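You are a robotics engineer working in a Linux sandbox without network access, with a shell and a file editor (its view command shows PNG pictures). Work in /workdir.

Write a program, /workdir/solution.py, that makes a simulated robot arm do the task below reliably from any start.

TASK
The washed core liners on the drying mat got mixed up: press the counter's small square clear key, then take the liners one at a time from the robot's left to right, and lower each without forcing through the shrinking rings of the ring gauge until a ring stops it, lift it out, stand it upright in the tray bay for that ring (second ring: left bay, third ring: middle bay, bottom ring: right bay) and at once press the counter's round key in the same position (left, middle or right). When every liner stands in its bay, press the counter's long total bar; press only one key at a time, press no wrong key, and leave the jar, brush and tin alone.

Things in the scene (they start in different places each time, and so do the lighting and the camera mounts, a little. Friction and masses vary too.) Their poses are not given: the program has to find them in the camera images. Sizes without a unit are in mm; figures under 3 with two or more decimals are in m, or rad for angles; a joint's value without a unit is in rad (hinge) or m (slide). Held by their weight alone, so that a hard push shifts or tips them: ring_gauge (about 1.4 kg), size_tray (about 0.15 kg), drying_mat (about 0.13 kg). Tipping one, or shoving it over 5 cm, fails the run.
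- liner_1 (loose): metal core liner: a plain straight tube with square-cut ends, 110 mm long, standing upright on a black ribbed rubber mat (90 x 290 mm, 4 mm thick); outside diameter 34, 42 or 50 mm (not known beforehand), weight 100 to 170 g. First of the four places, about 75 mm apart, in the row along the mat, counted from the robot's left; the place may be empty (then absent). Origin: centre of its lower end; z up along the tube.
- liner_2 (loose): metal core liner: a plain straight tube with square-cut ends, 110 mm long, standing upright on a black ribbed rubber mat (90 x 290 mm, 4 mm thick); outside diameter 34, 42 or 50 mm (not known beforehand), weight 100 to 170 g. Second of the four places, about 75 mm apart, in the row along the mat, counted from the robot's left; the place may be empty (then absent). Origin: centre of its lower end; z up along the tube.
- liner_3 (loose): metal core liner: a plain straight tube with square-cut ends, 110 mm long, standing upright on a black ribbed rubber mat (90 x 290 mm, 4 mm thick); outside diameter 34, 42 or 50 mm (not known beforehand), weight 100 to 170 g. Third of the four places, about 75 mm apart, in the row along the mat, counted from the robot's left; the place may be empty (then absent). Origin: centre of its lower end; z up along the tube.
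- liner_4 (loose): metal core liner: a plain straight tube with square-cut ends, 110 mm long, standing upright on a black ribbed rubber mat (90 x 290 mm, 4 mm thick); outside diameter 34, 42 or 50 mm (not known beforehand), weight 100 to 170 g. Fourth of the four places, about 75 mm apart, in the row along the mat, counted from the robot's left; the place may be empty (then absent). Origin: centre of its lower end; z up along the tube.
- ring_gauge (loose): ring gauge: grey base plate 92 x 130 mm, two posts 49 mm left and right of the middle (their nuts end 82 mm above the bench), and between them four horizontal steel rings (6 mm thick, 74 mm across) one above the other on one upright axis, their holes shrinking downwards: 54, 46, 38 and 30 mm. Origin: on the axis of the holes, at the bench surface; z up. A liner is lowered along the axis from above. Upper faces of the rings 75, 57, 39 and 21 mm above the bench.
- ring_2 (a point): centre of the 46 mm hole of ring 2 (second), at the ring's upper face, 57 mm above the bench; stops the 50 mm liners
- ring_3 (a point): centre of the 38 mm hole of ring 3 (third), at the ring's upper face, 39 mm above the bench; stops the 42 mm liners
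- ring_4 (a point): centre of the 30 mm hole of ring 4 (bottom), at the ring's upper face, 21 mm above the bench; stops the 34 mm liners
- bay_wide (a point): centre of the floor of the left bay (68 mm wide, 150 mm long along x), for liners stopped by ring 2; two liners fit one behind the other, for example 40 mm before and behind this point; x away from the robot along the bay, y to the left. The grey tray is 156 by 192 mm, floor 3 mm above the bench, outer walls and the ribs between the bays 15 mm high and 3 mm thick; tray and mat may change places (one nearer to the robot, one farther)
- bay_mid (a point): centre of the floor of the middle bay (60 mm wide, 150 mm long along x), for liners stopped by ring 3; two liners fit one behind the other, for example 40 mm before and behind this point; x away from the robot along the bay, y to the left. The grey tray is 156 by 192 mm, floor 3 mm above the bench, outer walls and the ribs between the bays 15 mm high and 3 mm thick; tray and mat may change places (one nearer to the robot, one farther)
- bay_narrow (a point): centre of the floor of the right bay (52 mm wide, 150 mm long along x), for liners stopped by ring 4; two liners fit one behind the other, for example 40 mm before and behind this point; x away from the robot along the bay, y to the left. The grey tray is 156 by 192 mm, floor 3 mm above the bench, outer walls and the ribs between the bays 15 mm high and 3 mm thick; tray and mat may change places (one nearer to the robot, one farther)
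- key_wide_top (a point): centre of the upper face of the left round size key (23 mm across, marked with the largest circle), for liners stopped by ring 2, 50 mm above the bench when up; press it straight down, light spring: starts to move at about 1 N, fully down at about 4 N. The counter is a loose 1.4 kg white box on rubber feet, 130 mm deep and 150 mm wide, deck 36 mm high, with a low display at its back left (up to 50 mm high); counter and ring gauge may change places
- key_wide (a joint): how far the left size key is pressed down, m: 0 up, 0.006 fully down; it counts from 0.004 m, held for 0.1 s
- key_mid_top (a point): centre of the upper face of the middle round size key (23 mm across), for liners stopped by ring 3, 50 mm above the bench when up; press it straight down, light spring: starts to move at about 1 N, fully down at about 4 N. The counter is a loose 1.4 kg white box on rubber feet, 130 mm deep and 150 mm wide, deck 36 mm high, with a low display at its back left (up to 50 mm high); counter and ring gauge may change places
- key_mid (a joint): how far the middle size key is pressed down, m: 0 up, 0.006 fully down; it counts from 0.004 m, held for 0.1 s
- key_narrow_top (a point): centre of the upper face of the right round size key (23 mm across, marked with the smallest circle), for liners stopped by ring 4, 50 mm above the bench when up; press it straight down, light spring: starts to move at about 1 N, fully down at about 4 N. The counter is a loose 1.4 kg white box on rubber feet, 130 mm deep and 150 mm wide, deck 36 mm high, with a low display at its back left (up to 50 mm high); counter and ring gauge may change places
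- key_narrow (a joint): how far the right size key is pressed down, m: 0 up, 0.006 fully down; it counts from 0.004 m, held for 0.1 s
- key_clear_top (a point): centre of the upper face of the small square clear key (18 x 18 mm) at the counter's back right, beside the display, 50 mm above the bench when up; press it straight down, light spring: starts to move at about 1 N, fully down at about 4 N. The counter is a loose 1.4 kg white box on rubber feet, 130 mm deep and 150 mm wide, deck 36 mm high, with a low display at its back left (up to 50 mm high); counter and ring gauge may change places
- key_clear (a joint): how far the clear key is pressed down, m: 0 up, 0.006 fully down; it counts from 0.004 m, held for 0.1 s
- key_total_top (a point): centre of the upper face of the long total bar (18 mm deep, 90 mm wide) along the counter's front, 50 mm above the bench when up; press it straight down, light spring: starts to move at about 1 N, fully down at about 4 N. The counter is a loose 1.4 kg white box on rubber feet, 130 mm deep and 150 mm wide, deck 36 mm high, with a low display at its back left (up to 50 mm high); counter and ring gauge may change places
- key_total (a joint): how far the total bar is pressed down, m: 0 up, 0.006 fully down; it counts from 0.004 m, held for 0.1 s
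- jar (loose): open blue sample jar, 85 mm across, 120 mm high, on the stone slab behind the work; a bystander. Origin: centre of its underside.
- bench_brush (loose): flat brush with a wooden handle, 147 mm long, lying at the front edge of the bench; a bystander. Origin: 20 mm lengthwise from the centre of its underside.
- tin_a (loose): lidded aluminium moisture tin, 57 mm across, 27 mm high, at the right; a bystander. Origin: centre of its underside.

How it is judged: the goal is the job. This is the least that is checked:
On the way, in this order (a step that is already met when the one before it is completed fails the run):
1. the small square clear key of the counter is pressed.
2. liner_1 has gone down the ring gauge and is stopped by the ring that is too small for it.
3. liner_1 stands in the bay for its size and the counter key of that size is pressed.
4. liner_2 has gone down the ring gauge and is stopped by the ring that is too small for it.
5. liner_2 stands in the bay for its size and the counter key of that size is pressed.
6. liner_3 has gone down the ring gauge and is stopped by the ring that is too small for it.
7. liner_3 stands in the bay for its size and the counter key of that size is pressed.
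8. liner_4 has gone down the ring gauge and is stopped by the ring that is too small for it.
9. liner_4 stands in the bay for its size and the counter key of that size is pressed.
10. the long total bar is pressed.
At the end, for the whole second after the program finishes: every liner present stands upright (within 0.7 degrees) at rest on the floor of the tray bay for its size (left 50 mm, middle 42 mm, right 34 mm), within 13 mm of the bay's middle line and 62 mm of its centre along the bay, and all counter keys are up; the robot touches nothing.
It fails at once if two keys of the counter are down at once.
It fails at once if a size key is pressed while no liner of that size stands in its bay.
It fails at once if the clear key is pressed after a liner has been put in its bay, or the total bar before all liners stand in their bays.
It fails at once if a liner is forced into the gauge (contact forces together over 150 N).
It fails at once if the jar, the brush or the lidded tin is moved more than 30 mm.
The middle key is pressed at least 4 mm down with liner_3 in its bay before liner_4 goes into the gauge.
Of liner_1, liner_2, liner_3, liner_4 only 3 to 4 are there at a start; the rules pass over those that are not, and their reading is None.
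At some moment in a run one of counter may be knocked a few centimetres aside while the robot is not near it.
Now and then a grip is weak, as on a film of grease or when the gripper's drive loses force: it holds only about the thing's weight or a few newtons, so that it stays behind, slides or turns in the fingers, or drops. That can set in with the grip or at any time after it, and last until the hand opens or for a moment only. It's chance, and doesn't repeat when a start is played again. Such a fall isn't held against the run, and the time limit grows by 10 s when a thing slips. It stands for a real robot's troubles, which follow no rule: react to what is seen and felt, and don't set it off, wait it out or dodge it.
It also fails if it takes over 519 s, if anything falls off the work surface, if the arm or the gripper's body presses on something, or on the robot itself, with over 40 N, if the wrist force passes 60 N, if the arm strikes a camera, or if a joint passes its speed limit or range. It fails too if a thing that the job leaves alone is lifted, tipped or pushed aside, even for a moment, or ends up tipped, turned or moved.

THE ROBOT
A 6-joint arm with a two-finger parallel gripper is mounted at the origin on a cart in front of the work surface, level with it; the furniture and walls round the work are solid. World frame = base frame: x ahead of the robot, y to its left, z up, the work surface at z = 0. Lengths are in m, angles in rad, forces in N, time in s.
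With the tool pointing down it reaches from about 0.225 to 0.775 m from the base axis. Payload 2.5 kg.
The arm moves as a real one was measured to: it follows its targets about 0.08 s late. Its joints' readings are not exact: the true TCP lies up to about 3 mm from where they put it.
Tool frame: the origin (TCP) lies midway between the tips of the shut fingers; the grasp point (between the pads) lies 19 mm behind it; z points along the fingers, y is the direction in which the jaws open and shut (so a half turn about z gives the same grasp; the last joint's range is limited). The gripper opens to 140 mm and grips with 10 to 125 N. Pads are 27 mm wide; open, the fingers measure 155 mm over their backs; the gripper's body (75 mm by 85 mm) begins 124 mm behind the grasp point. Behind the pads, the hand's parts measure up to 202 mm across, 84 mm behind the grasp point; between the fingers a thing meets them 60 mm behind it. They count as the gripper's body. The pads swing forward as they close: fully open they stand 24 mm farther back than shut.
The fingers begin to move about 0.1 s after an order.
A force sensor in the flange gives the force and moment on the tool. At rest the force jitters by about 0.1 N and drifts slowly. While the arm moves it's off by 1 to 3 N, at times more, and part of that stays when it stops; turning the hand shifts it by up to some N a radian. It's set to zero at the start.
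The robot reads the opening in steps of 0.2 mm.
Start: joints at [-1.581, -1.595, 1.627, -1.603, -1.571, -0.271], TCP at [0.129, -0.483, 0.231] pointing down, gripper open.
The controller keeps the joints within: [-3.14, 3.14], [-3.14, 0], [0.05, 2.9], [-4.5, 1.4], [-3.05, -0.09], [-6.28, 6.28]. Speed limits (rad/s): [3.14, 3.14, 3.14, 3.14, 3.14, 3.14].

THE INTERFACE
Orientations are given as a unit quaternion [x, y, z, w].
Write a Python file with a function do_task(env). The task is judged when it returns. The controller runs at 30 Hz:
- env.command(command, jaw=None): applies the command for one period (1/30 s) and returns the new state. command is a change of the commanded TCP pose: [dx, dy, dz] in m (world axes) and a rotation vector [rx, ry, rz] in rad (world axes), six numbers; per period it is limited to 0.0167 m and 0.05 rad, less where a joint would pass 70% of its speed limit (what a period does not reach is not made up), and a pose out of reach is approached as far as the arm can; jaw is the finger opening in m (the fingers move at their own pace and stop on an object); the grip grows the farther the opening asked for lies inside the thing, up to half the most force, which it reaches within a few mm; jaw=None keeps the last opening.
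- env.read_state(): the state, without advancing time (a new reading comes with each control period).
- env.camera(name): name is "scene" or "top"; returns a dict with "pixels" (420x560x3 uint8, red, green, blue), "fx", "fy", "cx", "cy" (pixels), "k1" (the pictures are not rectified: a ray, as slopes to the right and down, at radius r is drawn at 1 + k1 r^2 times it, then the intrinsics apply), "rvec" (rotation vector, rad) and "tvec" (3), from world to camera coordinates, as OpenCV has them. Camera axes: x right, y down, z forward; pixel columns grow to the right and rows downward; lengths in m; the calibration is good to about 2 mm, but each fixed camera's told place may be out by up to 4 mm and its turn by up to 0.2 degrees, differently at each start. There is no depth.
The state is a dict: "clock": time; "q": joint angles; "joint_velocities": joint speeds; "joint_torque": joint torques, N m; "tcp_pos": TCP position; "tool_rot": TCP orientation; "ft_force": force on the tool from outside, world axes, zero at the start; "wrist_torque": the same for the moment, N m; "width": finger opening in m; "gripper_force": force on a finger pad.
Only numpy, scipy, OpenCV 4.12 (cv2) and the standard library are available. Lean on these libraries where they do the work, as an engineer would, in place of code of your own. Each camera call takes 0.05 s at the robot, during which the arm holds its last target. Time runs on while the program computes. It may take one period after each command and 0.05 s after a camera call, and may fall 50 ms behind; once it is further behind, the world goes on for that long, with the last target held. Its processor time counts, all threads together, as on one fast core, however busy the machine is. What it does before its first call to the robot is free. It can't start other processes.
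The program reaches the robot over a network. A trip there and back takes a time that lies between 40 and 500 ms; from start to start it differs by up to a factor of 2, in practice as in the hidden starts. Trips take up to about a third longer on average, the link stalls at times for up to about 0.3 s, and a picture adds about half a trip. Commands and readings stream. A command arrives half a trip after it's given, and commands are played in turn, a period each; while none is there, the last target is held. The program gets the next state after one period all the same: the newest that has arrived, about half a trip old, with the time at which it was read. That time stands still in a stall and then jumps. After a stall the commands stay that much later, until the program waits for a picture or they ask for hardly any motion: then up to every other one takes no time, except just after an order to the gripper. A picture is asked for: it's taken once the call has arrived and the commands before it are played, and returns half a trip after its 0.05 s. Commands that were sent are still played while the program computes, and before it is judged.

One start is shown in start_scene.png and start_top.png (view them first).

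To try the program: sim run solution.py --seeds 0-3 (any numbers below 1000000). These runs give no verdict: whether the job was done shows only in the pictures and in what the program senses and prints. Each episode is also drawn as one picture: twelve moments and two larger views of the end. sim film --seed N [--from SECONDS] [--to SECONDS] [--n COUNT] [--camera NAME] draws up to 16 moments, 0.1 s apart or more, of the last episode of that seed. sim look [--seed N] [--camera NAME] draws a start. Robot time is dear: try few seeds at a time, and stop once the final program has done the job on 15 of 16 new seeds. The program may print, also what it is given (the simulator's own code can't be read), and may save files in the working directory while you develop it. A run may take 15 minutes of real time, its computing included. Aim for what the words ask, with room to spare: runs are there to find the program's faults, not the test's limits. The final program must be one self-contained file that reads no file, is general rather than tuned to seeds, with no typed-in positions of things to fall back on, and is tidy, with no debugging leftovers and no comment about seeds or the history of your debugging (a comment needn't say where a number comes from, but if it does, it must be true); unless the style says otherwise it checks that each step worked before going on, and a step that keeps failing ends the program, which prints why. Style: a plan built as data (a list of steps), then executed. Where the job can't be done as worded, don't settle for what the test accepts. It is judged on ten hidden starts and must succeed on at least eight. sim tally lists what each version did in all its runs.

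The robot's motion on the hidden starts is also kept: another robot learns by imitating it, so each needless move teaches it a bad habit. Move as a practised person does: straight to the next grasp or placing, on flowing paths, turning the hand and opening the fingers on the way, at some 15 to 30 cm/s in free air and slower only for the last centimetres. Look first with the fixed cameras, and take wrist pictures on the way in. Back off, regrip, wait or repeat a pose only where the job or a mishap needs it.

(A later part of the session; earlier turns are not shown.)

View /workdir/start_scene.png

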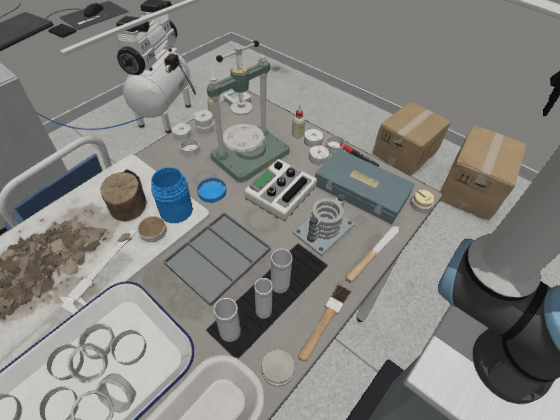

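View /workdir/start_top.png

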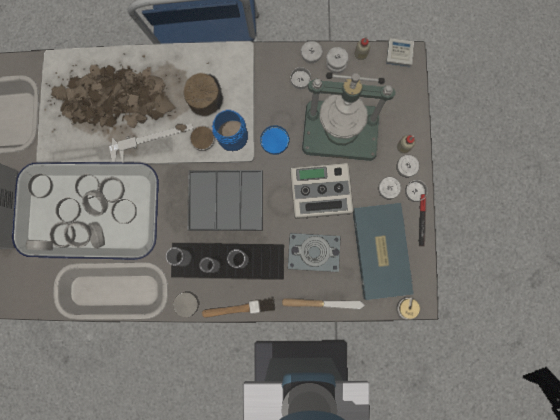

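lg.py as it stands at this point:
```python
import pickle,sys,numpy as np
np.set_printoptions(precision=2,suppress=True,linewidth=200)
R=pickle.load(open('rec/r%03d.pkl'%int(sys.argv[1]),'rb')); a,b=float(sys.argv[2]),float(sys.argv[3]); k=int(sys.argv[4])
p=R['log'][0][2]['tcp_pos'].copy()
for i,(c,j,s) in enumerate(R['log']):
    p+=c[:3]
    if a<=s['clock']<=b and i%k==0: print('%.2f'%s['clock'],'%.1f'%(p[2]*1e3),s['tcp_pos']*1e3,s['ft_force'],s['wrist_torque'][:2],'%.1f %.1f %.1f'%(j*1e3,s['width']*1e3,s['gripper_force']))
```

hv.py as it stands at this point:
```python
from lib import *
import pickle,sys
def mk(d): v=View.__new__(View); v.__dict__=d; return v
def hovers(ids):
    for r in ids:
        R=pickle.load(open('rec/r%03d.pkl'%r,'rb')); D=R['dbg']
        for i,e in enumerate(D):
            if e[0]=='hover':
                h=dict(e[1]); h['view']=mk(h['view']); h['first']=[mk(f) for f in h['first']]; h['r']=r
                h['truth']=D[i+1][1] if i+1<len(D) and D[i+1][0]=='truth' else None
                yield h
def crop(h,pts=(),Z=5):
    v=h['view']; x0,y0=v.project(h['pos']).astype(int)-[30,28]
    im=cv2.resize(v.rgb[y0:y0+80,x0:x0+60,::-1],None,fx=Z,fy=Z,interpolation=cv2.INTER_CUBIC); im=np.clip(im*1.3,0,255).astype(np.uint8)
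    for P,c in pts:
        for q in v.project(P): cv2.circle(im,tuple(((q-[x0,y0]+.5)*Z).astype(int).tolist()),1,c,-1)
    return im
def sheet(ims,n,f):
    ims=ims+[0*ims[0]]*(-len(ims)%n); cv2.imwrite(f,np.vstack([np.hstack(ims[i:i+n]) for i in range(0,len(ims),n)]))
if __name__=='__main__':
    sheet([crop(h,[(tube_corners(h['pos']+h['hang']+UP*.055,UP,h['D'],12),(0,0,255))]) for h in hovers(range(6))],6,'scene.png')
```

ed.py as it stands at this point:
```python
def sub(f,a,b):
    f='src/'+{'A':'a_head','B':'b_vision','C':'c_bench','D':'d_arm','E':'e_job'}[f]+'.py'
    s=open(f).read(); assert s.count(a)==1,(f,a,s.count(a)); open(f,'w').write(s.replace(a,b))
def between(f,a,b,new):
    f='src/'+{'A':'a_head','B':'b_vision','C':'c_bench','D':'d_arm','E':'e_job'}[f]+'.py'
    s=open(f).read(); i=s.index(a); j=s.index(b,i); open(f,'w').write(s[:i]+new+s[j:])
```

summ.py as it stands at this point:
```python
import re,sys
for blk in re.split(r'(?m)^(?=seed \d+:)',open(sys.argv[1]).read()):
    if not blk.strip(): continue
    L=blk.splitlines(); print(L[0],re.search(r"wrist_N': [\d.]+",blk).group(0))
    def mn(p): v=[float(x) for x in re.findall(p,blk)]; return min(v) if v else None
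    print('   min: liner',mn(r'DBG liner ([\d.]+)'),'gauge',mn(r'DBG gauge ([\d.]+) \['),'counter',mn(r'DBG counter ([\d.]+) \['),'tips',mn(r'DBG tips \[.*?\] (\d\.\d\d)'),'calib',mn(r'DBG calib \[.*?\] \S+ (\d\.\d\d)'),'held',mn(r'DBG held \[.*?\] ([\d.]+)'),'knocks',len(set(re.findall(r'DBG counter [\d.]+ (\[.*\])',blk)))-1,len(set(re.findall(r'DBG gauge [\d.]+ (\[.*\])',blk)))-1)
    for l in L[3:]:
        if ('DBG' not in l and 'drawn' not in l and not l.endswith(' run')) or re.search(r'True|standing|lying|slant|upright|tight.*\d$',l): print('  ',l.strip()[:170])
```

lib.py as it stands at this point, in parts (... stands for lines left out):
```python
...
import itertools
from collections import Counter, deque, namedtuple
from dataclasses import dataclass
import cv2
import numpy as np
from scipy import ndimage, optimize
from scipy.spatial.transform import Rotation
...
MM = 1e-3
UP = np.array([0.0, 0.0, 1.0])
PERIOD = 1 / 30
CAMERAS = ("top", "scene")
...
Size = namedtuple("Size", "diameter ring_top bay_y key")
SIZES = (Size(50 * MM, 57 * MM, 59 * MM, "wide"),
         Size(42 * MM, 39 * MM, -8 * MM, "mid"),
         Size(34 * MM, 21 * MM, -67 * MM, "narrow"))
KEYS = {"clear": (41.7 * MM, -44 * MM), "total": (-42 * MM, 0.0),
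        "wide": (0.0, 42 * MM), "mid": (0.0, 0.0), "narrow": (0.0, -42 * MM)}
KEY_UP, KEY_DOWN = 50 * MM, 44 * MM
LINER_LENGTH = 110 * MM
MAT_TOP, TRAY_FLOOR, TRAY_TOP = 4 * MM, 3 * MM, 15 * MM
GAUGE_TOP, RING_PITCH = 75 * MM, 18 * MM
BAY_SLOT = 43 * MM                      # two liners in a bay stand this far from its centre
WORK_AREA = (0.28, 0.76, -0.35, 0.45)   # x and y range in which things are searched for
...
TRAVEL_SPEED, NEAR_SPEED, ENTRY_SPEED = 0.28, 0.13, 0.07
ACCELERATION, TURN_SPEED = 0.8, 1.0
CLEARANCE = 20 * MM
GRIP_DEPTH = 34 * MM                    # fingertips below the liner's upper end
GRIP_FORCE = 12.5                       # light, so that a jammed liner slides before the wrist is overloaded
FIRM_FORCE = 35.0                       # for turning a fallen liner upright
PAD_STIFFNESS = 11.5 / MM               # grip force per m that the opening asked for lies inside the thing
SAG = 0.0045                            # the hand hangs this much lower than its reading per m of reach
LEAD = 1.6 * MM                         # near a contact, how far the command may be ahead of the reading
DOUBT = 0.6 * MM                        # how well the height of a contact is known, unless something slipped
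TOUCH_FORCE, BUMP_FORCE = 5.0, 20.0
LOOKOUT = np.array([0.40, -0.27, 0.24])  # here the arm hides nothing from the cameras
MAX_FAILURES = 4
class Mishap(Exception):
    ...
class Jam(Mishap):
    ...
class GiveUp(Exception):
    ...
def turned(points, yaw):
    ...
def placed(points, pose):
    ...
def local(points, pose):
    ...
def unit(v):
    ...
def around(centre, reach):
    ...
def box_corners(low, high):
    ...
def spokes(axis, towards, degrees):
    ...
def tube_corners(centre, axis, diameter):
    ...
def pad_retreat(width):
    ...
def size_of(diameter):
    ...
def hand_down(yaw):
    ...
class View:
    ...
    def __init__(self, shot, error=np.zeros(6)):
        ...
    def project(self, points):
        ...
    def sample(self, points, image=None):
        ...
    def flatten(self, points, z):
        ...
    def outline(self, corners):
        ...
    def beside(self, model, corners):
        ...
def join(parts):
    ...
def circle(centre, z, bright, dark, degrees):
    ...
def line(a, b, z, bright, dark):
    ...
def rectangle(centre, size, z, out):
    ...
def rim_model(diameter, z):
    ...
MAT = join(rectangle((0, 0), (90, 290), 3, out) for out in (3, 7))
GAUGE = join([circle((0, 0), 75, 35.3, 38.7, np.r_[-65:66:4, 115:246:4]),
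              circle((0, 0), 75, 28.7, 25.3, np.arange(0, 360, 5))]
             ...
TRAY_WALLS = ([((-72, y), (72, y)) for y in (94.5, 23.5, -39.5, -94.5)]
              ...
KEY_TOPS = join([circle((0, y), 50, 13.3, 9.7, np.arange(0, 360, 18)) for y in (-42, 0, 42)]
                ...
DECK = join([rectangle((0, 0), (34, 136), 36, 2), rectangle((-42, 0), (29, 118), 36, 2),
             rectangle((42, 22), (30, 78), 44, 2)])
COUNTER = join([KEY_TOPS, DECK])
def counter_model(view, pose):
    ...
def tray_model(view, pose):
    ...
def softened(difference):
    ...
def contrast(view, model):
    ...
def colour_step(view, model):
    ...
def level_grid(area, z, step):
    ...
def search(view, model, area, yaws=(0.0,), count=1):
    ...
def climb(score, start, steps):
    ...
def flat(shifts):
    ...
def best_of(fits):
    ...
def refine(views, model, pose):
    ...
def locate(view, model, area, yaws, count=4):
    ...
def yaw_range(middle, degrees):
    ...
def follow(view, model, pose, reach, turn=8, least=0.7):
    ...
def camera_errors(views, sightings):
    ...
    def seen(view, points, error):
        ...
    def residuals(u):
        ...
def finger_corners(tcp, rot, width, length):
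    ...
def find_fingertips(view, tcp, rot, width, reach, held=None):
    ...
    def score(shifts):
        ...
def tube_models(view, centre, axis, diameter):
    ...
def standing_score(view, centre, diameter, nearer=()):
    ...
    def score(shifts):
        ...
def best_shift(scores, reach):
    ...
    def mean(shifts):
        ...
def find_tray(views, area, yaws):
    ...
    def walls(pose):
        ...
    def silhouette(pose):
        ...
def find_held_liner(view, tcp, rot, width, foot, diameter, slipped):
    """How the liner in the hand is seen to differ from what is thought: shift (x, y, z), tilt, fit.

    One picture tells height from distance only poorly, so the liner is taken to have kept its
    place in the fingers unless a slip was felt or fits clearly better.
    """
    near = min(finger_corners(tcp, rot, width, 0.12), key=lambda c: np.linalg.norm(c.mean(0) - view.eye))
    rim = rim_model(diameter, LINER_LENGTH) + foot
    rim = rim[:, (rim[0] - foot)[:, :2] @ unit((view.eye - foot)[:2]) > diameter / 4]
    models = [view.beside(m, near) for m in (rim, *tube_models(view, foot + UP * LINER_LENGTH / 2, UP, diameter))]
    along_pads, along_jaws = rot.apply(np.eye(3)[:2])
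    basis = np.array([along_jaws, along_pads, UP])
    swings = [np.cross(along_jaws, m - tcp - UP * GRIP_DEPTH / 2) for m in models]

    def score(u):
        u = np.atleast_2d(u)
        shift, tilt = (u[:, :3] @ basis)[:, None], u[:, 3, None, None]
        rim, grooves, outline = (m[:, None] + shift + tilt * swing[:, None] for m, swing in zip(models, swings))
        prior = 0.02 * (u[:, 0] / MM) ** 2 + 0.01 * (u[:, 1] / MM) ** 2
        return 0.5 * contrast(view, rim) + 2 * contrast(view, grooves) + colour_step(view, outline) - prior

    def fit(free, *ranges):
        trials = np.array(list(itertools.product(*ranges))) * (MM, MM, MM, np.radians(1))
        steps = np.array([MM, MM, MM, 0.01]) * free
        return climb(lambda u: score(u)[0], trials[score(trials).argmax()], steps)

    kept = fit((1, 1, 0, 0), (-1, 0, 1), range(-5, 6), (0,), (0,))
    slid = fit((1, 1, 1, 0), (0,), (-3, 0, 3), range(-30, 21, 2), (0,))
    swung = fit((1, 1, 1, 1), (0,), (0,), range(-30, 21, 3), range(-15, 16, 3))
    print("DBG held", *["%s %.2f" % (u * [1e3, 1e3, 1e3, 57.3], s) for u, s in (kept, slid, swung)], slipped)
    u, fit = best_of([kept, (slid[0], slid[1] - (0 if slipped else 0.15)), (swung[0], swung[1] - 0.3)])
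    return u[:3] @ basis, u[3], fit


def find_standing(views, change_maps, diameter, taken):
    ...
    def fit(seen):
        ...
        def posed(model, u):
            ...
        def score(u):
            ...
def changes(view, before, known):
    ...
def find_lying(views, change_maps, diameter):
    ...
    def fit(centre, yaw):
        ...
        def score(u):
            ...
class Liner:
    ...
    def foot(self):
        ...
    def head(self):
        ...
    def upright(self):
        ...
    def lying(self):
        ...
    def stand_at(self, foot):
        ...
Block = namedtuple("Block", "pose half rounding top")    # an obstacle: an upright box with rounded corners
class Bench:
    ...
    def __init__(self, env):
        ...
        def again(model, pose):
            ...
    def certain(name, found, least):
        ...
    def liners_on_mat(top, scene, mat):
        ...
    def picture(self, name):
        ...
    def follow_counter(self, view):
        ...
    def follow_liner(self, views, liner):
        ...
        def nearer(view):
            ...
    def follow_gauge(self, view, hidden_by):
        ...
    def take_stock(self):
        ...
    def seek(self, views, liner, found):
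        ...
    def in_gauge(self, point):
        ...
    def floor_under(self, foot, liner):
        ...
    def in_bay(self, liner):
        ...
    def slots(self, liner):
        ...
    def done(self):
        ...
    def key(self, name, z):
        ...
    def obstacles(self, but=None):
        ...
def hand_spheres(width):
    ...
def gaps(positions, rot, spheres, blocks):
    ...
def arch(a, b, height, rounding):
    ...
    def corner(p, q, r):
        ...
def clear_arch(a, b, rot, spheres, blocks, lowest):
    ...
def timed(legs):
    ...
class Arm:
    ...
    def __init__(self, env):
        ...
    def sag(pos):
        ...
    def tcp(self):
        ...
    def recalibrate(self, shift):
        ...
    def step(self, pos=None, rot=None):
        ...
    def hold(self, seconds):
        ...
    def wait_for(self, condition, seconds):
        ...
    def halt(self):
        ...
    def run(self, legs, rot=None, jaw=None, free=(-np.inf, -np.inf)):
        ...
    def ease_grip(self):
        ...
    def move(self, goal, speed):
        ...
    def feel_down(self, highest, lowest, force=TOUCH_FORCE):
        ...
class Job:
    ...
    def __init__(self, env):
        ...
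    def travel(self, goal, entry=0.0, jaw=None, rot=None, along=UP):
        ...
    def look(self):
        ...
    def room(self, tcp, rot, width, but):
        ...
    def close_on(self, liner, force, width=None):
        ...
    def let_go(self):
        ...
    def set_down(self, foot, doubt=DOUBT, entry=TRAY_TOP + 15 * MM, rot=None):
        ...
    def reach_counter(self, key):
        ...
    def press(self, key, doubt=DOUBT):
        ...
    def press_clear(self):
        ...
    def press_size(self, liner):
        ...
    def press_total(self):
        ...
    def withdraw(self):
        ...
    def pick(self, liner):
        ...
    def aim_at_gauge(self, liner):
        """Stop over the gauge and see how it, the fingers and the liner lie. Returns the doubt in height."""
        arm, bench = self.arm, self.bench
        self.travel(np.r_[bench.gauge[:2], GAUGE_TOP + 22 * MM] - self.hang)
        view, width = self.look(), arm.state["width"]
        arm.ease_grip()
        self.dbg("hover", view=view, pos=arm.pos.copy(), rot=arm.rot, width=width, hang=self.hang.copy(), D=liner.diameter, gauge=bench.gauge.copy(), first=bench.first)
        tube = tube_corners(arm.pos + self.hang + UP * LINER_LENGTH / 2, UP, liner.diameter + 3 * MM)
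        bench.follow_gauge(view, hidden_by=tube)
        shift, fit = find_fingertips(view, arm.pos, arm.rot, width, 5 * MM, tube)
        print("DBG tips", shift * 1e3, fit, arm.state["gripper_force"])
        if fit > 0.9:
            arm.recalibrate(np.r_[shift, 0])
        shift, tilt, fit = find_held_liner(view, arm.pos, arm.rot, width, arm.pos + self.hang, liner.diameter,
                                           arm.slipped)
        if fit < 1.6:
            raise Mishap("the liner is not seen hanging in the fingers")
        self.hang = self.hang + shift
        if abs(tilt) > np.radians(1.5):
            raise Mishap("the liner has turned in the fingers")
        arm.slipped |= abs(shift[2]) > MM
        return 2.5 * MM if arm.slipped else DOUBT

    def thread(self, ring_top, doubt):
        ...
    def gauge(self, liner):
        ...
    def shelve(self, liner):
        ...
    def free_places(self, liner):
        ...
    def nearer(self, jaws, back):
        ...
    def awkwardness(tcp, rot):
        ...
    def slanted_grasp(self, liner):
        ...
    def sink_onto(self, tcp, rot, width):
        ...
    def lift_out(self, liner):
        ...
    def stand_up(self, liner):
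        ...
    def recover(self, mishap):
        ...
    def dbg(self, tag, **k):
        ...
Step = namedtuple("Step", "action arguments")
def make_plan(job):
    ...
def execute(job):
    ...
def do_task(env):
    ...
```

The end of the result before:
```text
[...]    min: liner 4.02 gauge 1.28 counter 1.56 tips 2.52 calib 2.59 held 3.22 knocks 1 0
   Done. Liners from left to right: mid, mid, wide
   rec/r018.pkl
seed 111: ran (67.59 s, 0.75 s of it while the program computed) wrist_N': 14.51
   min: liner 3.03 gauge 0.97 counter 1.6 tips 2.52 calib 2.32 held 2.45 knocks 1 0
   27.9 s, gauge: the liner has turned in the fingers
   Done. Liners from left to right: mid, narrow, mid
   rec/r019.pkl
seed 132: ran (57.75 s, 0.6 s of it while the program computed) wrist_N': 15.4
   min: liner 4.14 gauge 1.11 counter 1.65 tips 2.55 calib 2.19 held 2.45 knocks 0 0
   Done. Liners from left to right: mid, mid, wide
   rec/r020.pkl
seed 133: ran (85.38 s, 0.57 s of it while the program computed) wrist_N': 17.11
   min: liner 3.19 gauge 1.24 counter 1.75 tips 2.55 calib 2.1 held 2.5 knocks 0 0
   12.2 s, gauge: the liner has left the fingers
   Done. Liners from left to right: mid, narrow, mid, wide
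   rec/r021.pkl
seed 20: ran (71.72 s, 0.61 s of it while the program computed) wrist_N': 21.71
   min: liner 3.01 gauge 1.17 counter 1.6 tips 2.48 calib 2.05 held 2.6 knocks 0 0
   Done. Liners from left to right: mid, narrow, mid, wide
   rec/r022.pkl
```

```bash
cd /workdir; grep -B6 -A22 'has turned' out.txt | cut -c1-170; python3 lg.py 19 23.5 28 3; python3 - <<'E'
from hv import *
sheet([crop(h,[(tube_corners(h['pos']+h['hang']+UP*.055,UP,h['D'])[::2],(0,0,255))]) for h in hovers([19])],4,'scene.png')
E
```

View /workdir/scene.png

```text
    DBG key mid 0.044020676640142864
    DBG grip 12.56861686706543 0.033389999999999996
    DBG gauge [-0.47  0.22  0.01]
    DBG gauge 0.97 [474.3  -33.5   -7.38]
    DBG tips [-0.13  0.1 ] 2.521869421005249 12.59825974702835
    DBG held [-0.4  -2.63  0.    0.  ] 2.45 [-0.31 -2.81  0.22  0.  ] 2.45 [-0.82 -1.01 -1.21 -1.58] 2.82 False
    27.9 s, gauge: the liner has turned in the fingers
    DBG floor -1.366396653850993 False
    DBG liner 5.87 [-1.17  0.54] 1
    DBG liner 3.45 [-0.97  4.12] 1
    DBG liner 3.87 [3.48 6.08] 1
    DBG grip 11.394030153751373 0.033389999999999996
    DBG gauge [-0.4  0.2 -0. ]
    DBG gauge 0.99 [474.3  -33.5   -7.38]
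    DBG tips [ 0.05 -0.09] 2.547807216644287 12.074927240610123
    DBG held [-0.07  0.04  0.    0.  ] 2.83 [-0.2   0.35 -0.37  0.  ] 2.83 [ 0.1  -0.35  0.37  0.04] 2.83 False
    DBG tight (0, 0) None
    DBG stop -0.09837940268393741 False
    DBG floor -0.01770399666906064 False
    DBG counter 1.74 [663.09 -16.98  -3.33]
    DBG liner 5.58 [-1.12  0.48] 1
    DBG liner 3.50 [-0.58  0.24] 1
    DBG liner 4.94 [-0.53 -0.05] 1
    DBG key narrow 0.04402488027642873
    DBG grip 12.11330071091652 0.041339999999999995
    DBG gauge [-0.42  0.14  0.04]
    DBG gauge 1.02 [474.3  -33.5   -7.38]
    DBG tips [0.04 0.26] 2.5547947883605957 12.300662398338318
    DBG held [0.3  0.94 0.   0.  ] 2.83 [0.47 0.48 0.53 0.  ] 2.84 [0.23 0.8  0.21 0.01] 2.83 False
23.55 105.9 [622.16 -45.25  47.14] [-0.27 -0.78  2.44] [0.06 0.14] 56.0 0.0 1.4
23.65 123.0 [622.02 -45.2   53.41] [-0.01 -0.16 -1.34] [ 0.   -0.01] 56.0 0.0 0.0
23.75 133.6 [621.95 -44.71  65.85] [-0.4  -1.43 -1.48] [-0.06  0.  ] 56.0 0.0 0.0
23.85 139.5 [621.93 -40.98  84.02] [-0.32 -1.51  0.12] [-0.16  0.  ] 56.0 22.4 0.0
23.89 142.3 [621.97 -37.2   92.85] [ 0.34 -2.62  2.06] [-0.18  0.01] 56.0 32.8 0.0
24.02 143.1 [621.97 -16.09 117.42] [ 0.21 -1.25  2.45] [-0.11  0.01] 56.0 55.8 0.0
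24.14 142.8 [621.5   14.81 132.72] [-0.57 -0.75  1.55] [-0.01  0.  ] 56.0 56.0 0.0
24.25 141.9 [620.93  44.31 139.41] [1.06 0.79 2.5 ] [0.   0.01] 56.0 56.0 0.0
24.33 140.1 [620.5   67.5  141.94] [-0.91  0.04  0.58] [ 0.02 -0.  ] 56.0 56.0 0.0
24.43 136.7 [620.04  93.11 143.01] [-1.97  0.07  0.67] [0. 0.] 56.0 56.0 0.0
24.53 131.1 [619.5  123.44 142.88] [ 1.49 -0.22  0.78] [0.02 0.01] 56.0 56.0 0.0
24.65 121.7 [618.96 155.78 141.97] [-0.64  2.48 -1.69] [ 0.57 -0.01] 56.0 56.0 0.0
24.75 109.1 [618.57 179.68 140.44] [-0.53 -1.03  0.46] [-0.04 -0.  ] 56.0 56.0 0.0
24.83 96.2 [618.22 201.43 138.03] [ 0.86 -1.63  0.64] [0.11 0.01] 56.0 56.0 0.0
24.95 85.9 [617.74 225.72 132.26] [0.79 0.42 1.58] [0.21 0.02] 56.0 56.0 0.0
25.04 81.7 [617.54 235.46 124.58] [0.09 0.57 2.2 ] [0.2  0.01] 56.0 56.0 0.0
25.10 81.3 [617.53 237.62 117.94] [-0.49 -0.19  1.68] [0.11 0.01] 32.9 56.0 0.0
25.25 81.3 [617.44 238.01  98.64] [-1.   -0.18  0.49] [0.01 0.01] 32.9 56.0 0.0
25.36 81.3 [617.25 237.89  87.11] [ 0.21 -1.23 -0.17] [0.02 0.01] 32.9 56.0 0.0
25.44 81.3 [617.3  237.9   82.69] [ 0.17 -0.23 -0.29] [0.01 0.  ] 32.9 56.0 0.0
25.52 81.3 [617.31 237.9   81.34] [ 0.36 -0.38 -0.23] [-0.    0.01] 32.9 56.0 0.0
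25.63 81.3 [617.44 237.92  81.24] [ 0.29 -0.14  0.34] [-0.    0.01] 32.9 44.0 0.0
25.75 81.4 [617.53 237.95  81.35] [ 0.85 -0.05  0.56] [ 0.07 -0.15] 32.9 33.4 12.7
25.86 84.0 [617.54 237.95  81.35] [ 0.55 -0.01  0.94] [ 0.07 -0.16] 32.9 33.4 12.7
25.90 92.8 [617.53 237.94  81.36] [0.76 0.1  0.44] [ 0.05 -0.15] 32.9 33.4 12.7
26.05 105.4 [617.54 237.94  81.34] [ 0.48 -0.23  0.73] [ 0.06 -0.16] 32.9 33.4 12.7
26.13 119.2 [617.53 237.93  81.39] [0.7  0.03 0.32] [ 0.06 -0.19] 32.9 33.4 12.7
26.25 137.7 [617.23 237.88  82.92] [-0.25 -0.9  -1.15] [0.01 0.01] 32.9 33.4 12.6
26.35 161.8 [617.15 237.83  89.82] [ 0.4  -0.52 -2.45] [0.02 0.01] 32.9 33.4 12.6
26.45 184.7 [617.31 237.89 101.67] [-0.11  0.08 -1.01] [ 0.02 -0.  ] 32.9 33.4 12.6
26.55 200.1 [617.31 237.74 115.21] [ 0.96 -0.35 -1.5 ] [0.03 0.01] 32.9 33.4 12.6
26.64 207.3 [616.73 236.92 130.51] [-0.18  0.92 -3.01] [ 0.09 -0.03] 32.9 33.4 12.6
26.73 208.9 [614.83 233.32 150.78] [ 0.12  0.66 -0.21] [ 0.15 -0.08] 32.9 33.4 12.6
26.82 208.9 [610.87 225.66 171.  ] [ 0.34  0.56 -1.87] [ 0.19 -0.08] 32.9 33.4 12.6
26.95 208.8 [599.   202.99 196.26] [1.1  1.47 1.84] [ 0.12 -0.05] 32.9 33.4 12.6
27.04 208.7 [587.99 182.24 205.25] [ 1.3  -0.27  0.91] [ 0.05 -0.01] 32.9 33.4 12.6
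27.15 208.6 [573.83 155.84 208.7 ] [-0.49  0.83  0.34] [0.01 0.  ] 32.9 33.4 12.6
27.25 207.3 [560.52 131.13 208.93] [1.09 0.3  1.52] [0.01 0.02] 32.9 33.4 12.6
27.32 203.2 [550.59 112.61 208.85] [ 0.39  1.   -1.01] [-0.    0.01] 32.9 33.4 12.6
27.44 194.7 [535.19  83.79 208.75] [-1.01 -1.17 -0.84] [0.01 0.01] 32.9 33.4 12.6
27.52 183.6 [524.2   63.22 208.65] [-0.31 -0.05  0.82] [-0.  0.] 32.9 33.4 12.6
27.65 175.7 [507.78  32.37 207.74] [ 1.09 -1.19  0.15] [0.01 0.02] 32.9 33.4 12.6
27.76 173.6 [493.87   6.18 204.03] [-0.01  0.24  0.21] [-0.06  0.03] 32.9 33.4 12.6
27.85 173.5 [483.77 -12.75 197.18] [-1.14 -1.29 -1.06] [-0.2   0.11] 32.9 33.4 12.6
```

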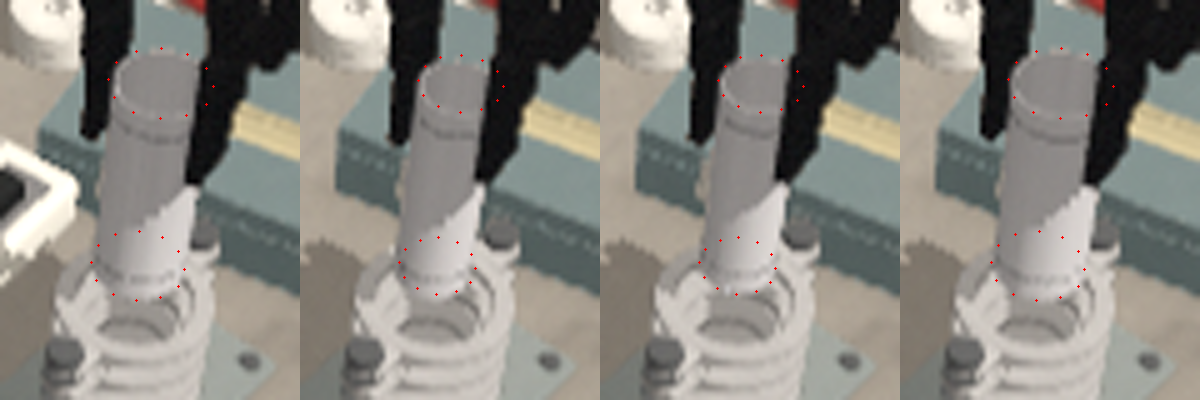

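```bash
cd /workdir; python3 - <<'E'
from ed import *
sub('B','0.01 * (u[:, 1] / MM) ** 2','np.minimum(0.01 * (u[:, 1] / MM) ** 2, 0.25)')
sub('B','(-1, 0, 1), range(-5, 6), (0,), (0,))','(-1, 0, 1), range(-17, 18), (0,), (0,))')
sub('B','''    swings = [np.cross(along_jaws, m - tcp - UP * GRIP_DEPTH / 2) for m in models]
''','''    *swings, foot_swing = (np.cross(along_jaws, points - tcp - UP * GRIP_DEPTH / 2) for points in (*models, foot))
''')
sub('B','''    u, fit = best_of([kept, (slid[0], slid[1] - (0 if slipped else 0.15)), (swung[0], swung[1] - 0.3)])
    return u[:3] @ basis, u[3], fit''','''    u, best = best_of([kept, (slid[0], slid[1] - (0 if slipped else 0.15)), (swung[0], swung[1] - 0.3)])
    return u[:3] @ basis + u[3] * foot_swing, u[3], best''')
sub('B','is seen to differ from what is thought: shift (x, y, z), tilt, fit.','differs from what is thought: the shift of its foot, its tilt, and the fit.')
sub('E','np.radians(1.5)','np.radians(3)')
sub('E','''        arm.slipped |= abs(shift[2]) > MM
        return 2.5 * MM if arm.slipped else DOUBT''','''        arm.slipped |= abs(shift[2]) > 2.5 * MM
        return 2.5 * MM if arm.slipped or abs(shift[2]) > 0.1 * MM else DOUBT''')
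E
cat src/[a-e]_*.py > lib.py; (cat lib.py src/z_dev.py sliptail.py; echo "SALT=1;WIN=(20,50);PLAN={('carry',0):20,('carry',2):20}") > dev.py; sim run dev.py --seeds 30-33 > out.txt; python3 summ.py out.txt
```

```text
seed 30: ran (40.42 s, 10.88 s of it while the program computed) wrist_N': 21.91
   min: liner 0.52 gauge None counter 2.07 tips None calib 2.29 held None knocks 0 -1
   INJECT 20 12.3
   13.7 s, gauge: the liner has left the fingers
   DBG standing [483.39  23.86 110.77] [ 0.41 -0.01  0.91] 3.134286642074585
   DBG lying [763.61 104.67  41.51] [0.02 1.   0.06] 2.2376174926757812
   17.7 s, recover: a liner is nowhere to be seen
   DBG standing [ 330.01 -230.36   65.75] [ 0.2  -0.15  0.97] 3.137338638305664
   DBG lying [764.34 104.65  41.27] [0.02 1.   0.06] 2.2382311820983887
   23.2 s, recover: a liner is nowhere to be seen
   DBG standing [483.25  24.01 111.03] [ 0.42 -0.01  0.91] 3.102112054824829
   DBG lying [765.98 104.96  39.58] [ 0.1   1.   -0.02] 2.2047457695007324
   29.3 s, recover: a liner is nowhere to be seen
   DBG standing [ 329.87 -230.39   65.78] [ 0.2  -0.15  0.97] 3.1083638668060303
   DBG lying [762.5  102.48  37.27] [ 0.08  0.97 -0.23] 2.4020166397094727
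   34.8 s, recover: a liner is nowhere to be seen
   Stopped: recover keeps failing: a liner is nowhere to be seen
   rec/r024.pkl
seed 31: ran (100.59 s, 11.2 s of it while the program computed) wrist_N': 33.56
   min: liner 0.73 gauge 1.25 counter 1.49 tips 2.08 calib 1.8 held 2.2 knocks 1 0
   INJECT 20 11.3583
   12.6 s, gauge: the liner has left the fingers
   DBG standing [ 334.3  -222.94  107.86] [ 0.19 -0.14  0.97] 4.068018913269043
   DBG lying [574.16 304.8   21.99] [ 1.    0.07 -0.03] 4.46521520614624
   DBG slant [573.85 304.78  11.99] [-0.47 -0.03  0.88] 0.062 0.004148227740752787 0
   DBG upright 0.07724592301531102 [478.42 303.39   4.  ] [-0.48  0.72  0.5 ]
   49.8 s, reach_counter: a liner does not stand where it was put
   DBG standing [558.08 -63.68 164.78] [ 0.22 -0.25  0.94] 5.041491985321045
   DBG lying [650.4  307.77  24.08] [ 0.92 -0.05  0.39] 3.0469913482666016
   63.6 s, pick: the fingers get no firm hold of the liner
   DBG standing [557.09 -64.3  164.39] [ 0.25 -0.24  0.94] 5.049744606018066
   DBG lying [647.04 306.63  27.91] [ 0.95 -0.05  0.29] 3.0150511264801025
   75.3 s, pick: the fingers get no firm hold of the liner
   DBG standing [557.39 -64.62 163.71] [ 0.25 -0.25  0.94] 5.024662971496582
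   DBG lying [648.69 307.02  25.83] [ 0.94 -0.04  0.35] 3.0161080360412598
   87.1 s, pick: the fingers get no firm hold of the liner
   DBG standing [557.47 -64.54 164.09] [ 0.25 -0.24  0.94] 5.020646572113037
   DBG lying [ 585.15 -102.39   33.49] [-0.98  0.2  -0.06] 2.9888622760772705
   98.9 s, pick: the fingers get no firm hold of the liner
   Stopped: pick keeps failing: the fingers get no firm hold of the liner
   rec/r026.pkl
seed 32: stopped at 34.24 s: the force at the wrist passed 60 N (34.24 s, 4.77 s of it while the program computed) wrist_N': 60.21
   min: liner 0.56 gauge None counter 1.62 tips None calib 2.34 held None knocks 1 -1
   INJECT 20 11.0
   12.2 s, gauge: the liner has left the fingers
   DBG standing [ 334.36 -228.66   96.01] [ 0.18 -0.04  0.98] 4.42262601852417
   DBG lying [536.73 142.13  35.26] [-0.48  0.87 -0.01] 2.5242247581481934
   25.0 s, pick: the fingers get no firm hold of the liner
   DBG standing [ 333.8  -224.66  101.07] [ 0.18 -0.09  0.98] 4.523614883422852
   DBG lying [517.78 145.35  21.06] [-0.03  1.    0.01] 4.680751800537109
   DBG slant [518.72 115.37  20.83] [ 0.02 -0.71  0.7 ] 0.062 -0.010082466049601932 0
   rec/r023.pkl
seed 33: ran (64.12 s, 8.71 s of it while the program computed) wrist_N': 19.92
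   min: liner 0.42 gauge None counter 1.94 tips None calib 1.68 held None knocks 1 -1
   INJECT 20 11.475
   12.7 s, gauge: the liner has left the fingers
   DBG standing [524.51  20.49 176.3 ] [ 0.27 -0.23  0.93] 4.713652610778809
   DBG lying [351.87 140.73  23.65] [1.   0.   0.09] 2.6774086952209473
   26.0 s, pick: the fingers get no firm hold of the liner
   DBG standing [524.68  19.99 175.93] [ 0.27 -0.22  0.94] 4.7045111656188965
   DBG lying [352.03 134.54  24.16] [1.   0.04 0.08] 2.5749690532684326
   38.0 s, pick: the fingers get no firm hold of the liner
   DBG standing [524.57  20.55 176.48] [ 0.27 -0.23  0.94] 4.700815200805664
   DBG lying [352.15 138.58  21.78] [ 0.99 -0.01  0.14] 2.64218807220459
   50.2 s, pick: the fingers get no firm hold of the liner
   DBG standing [524.56  20.37 175.95] [ 0.27 -0.23  0.93] 4.730918884277344
   DBG lying [352.18 136.59  20.22] [0.99 0.   0.15] 2.6421947479248047
   62.4 s, pick: the fingers get no firm hold of the liner
   Stopped: pick keeps failing: the fingers get no firm hold of the liner
   rec/r025.pkl
```

```bash
cd /workdir; cat > pv2.py <<'E'
from hv import *
ims=[]
for r in map(int,sys.argv[1:]):
    P=pickle.load(open('rec/r%03d.pkl'%r,'rb'))['pics']
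    for n,(x0,y0) in (('top',(60,70)),('scene',(90,110))):
        p=[q for q in P if q[0]==n][-1]
        ims.append(cv2.resize(p[1]['pixels'][y0:y0+300,x0:x0+380,::-1],None,fx=1.3,fy=1.3,interpolation=cv2.INTER_CUBIC))
sheet(ims,4,'top.png')
E
python3 pv2.py 24 26 23 25; sim film --seed 30 --from 12.2 --to 15.2 --n 12; sim film --seed 33 --from 11.4 --to 14.4 --n 12;  python3 lg.py 23 32.5 35 4; ls -t pics|head -2
```

View /workdir/top.png

```text
picture: /workdir/pics/part_2_30.png
picture: /workdir/pics/part_3_33.png
32.52 143.7 [503.64  97.29 212.62] [-1.13  2.46  0.97] [ 0.01 -0.02] 128.0 128.0 0.0
32.64 125.9 [509.81 118.99 197.11] [-3.17  2.31  1.35] [ 0.07 -0.02] 128.0 128.0 0.0
32.77 108.6 [514.34 135.35 175.04] [-1.35  3.26  1.69] [ 0.1  -0.05] 128.0 128.0 0.0
32.90 91.3 [516.   141.91 154.76] [-0.85  3.33  1.26] [0.05 0.01] 128.0 128.0 0.0
33.04 73.9 [516.46 143.25 134.87] [-2.23  3.17 -0.76] [-0.02 -0.  ] 128.0 128.0 0.0
33.18 56.6 [516.52 143.25 116.43] [-1.81  2.87  0.22] [-0.02 -0.01] 128.0 128.0 0.0
33.31 39.3 [516.53 143.25 100.19] [-1.27  1.73  1.38] [-0.    0.02] 128.0 128.0 0.0
33.45 23.1 [516.53 143.24  81.78] [-1.35  2.51 -0.89] [-0.02  0.01] 128.0 128.0 0.0
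33.58 15.8 [516.52 143.25  65.52] [-1.38  3.06  0.11] [-0.02  0.  ] 128.0 128.0 0.0
33.73 14.8 [516.52 143.25  46.01] [-1.42  3.4   1.11] [-0.02  0.01] 128.0 128.0 0.0
33.82 14.2 [516.52 143.24  34.16] [-1.07  3.21  0.97] [-0.03  0.02] 128.0 128.0 0.0
33.99 13.9 [516.38 143.08  17.79] [-10.24   4.79  32.31] [-1.55  3.05] 128.0 128.0 16.5
part_3_33.png
part_2_30.png
```

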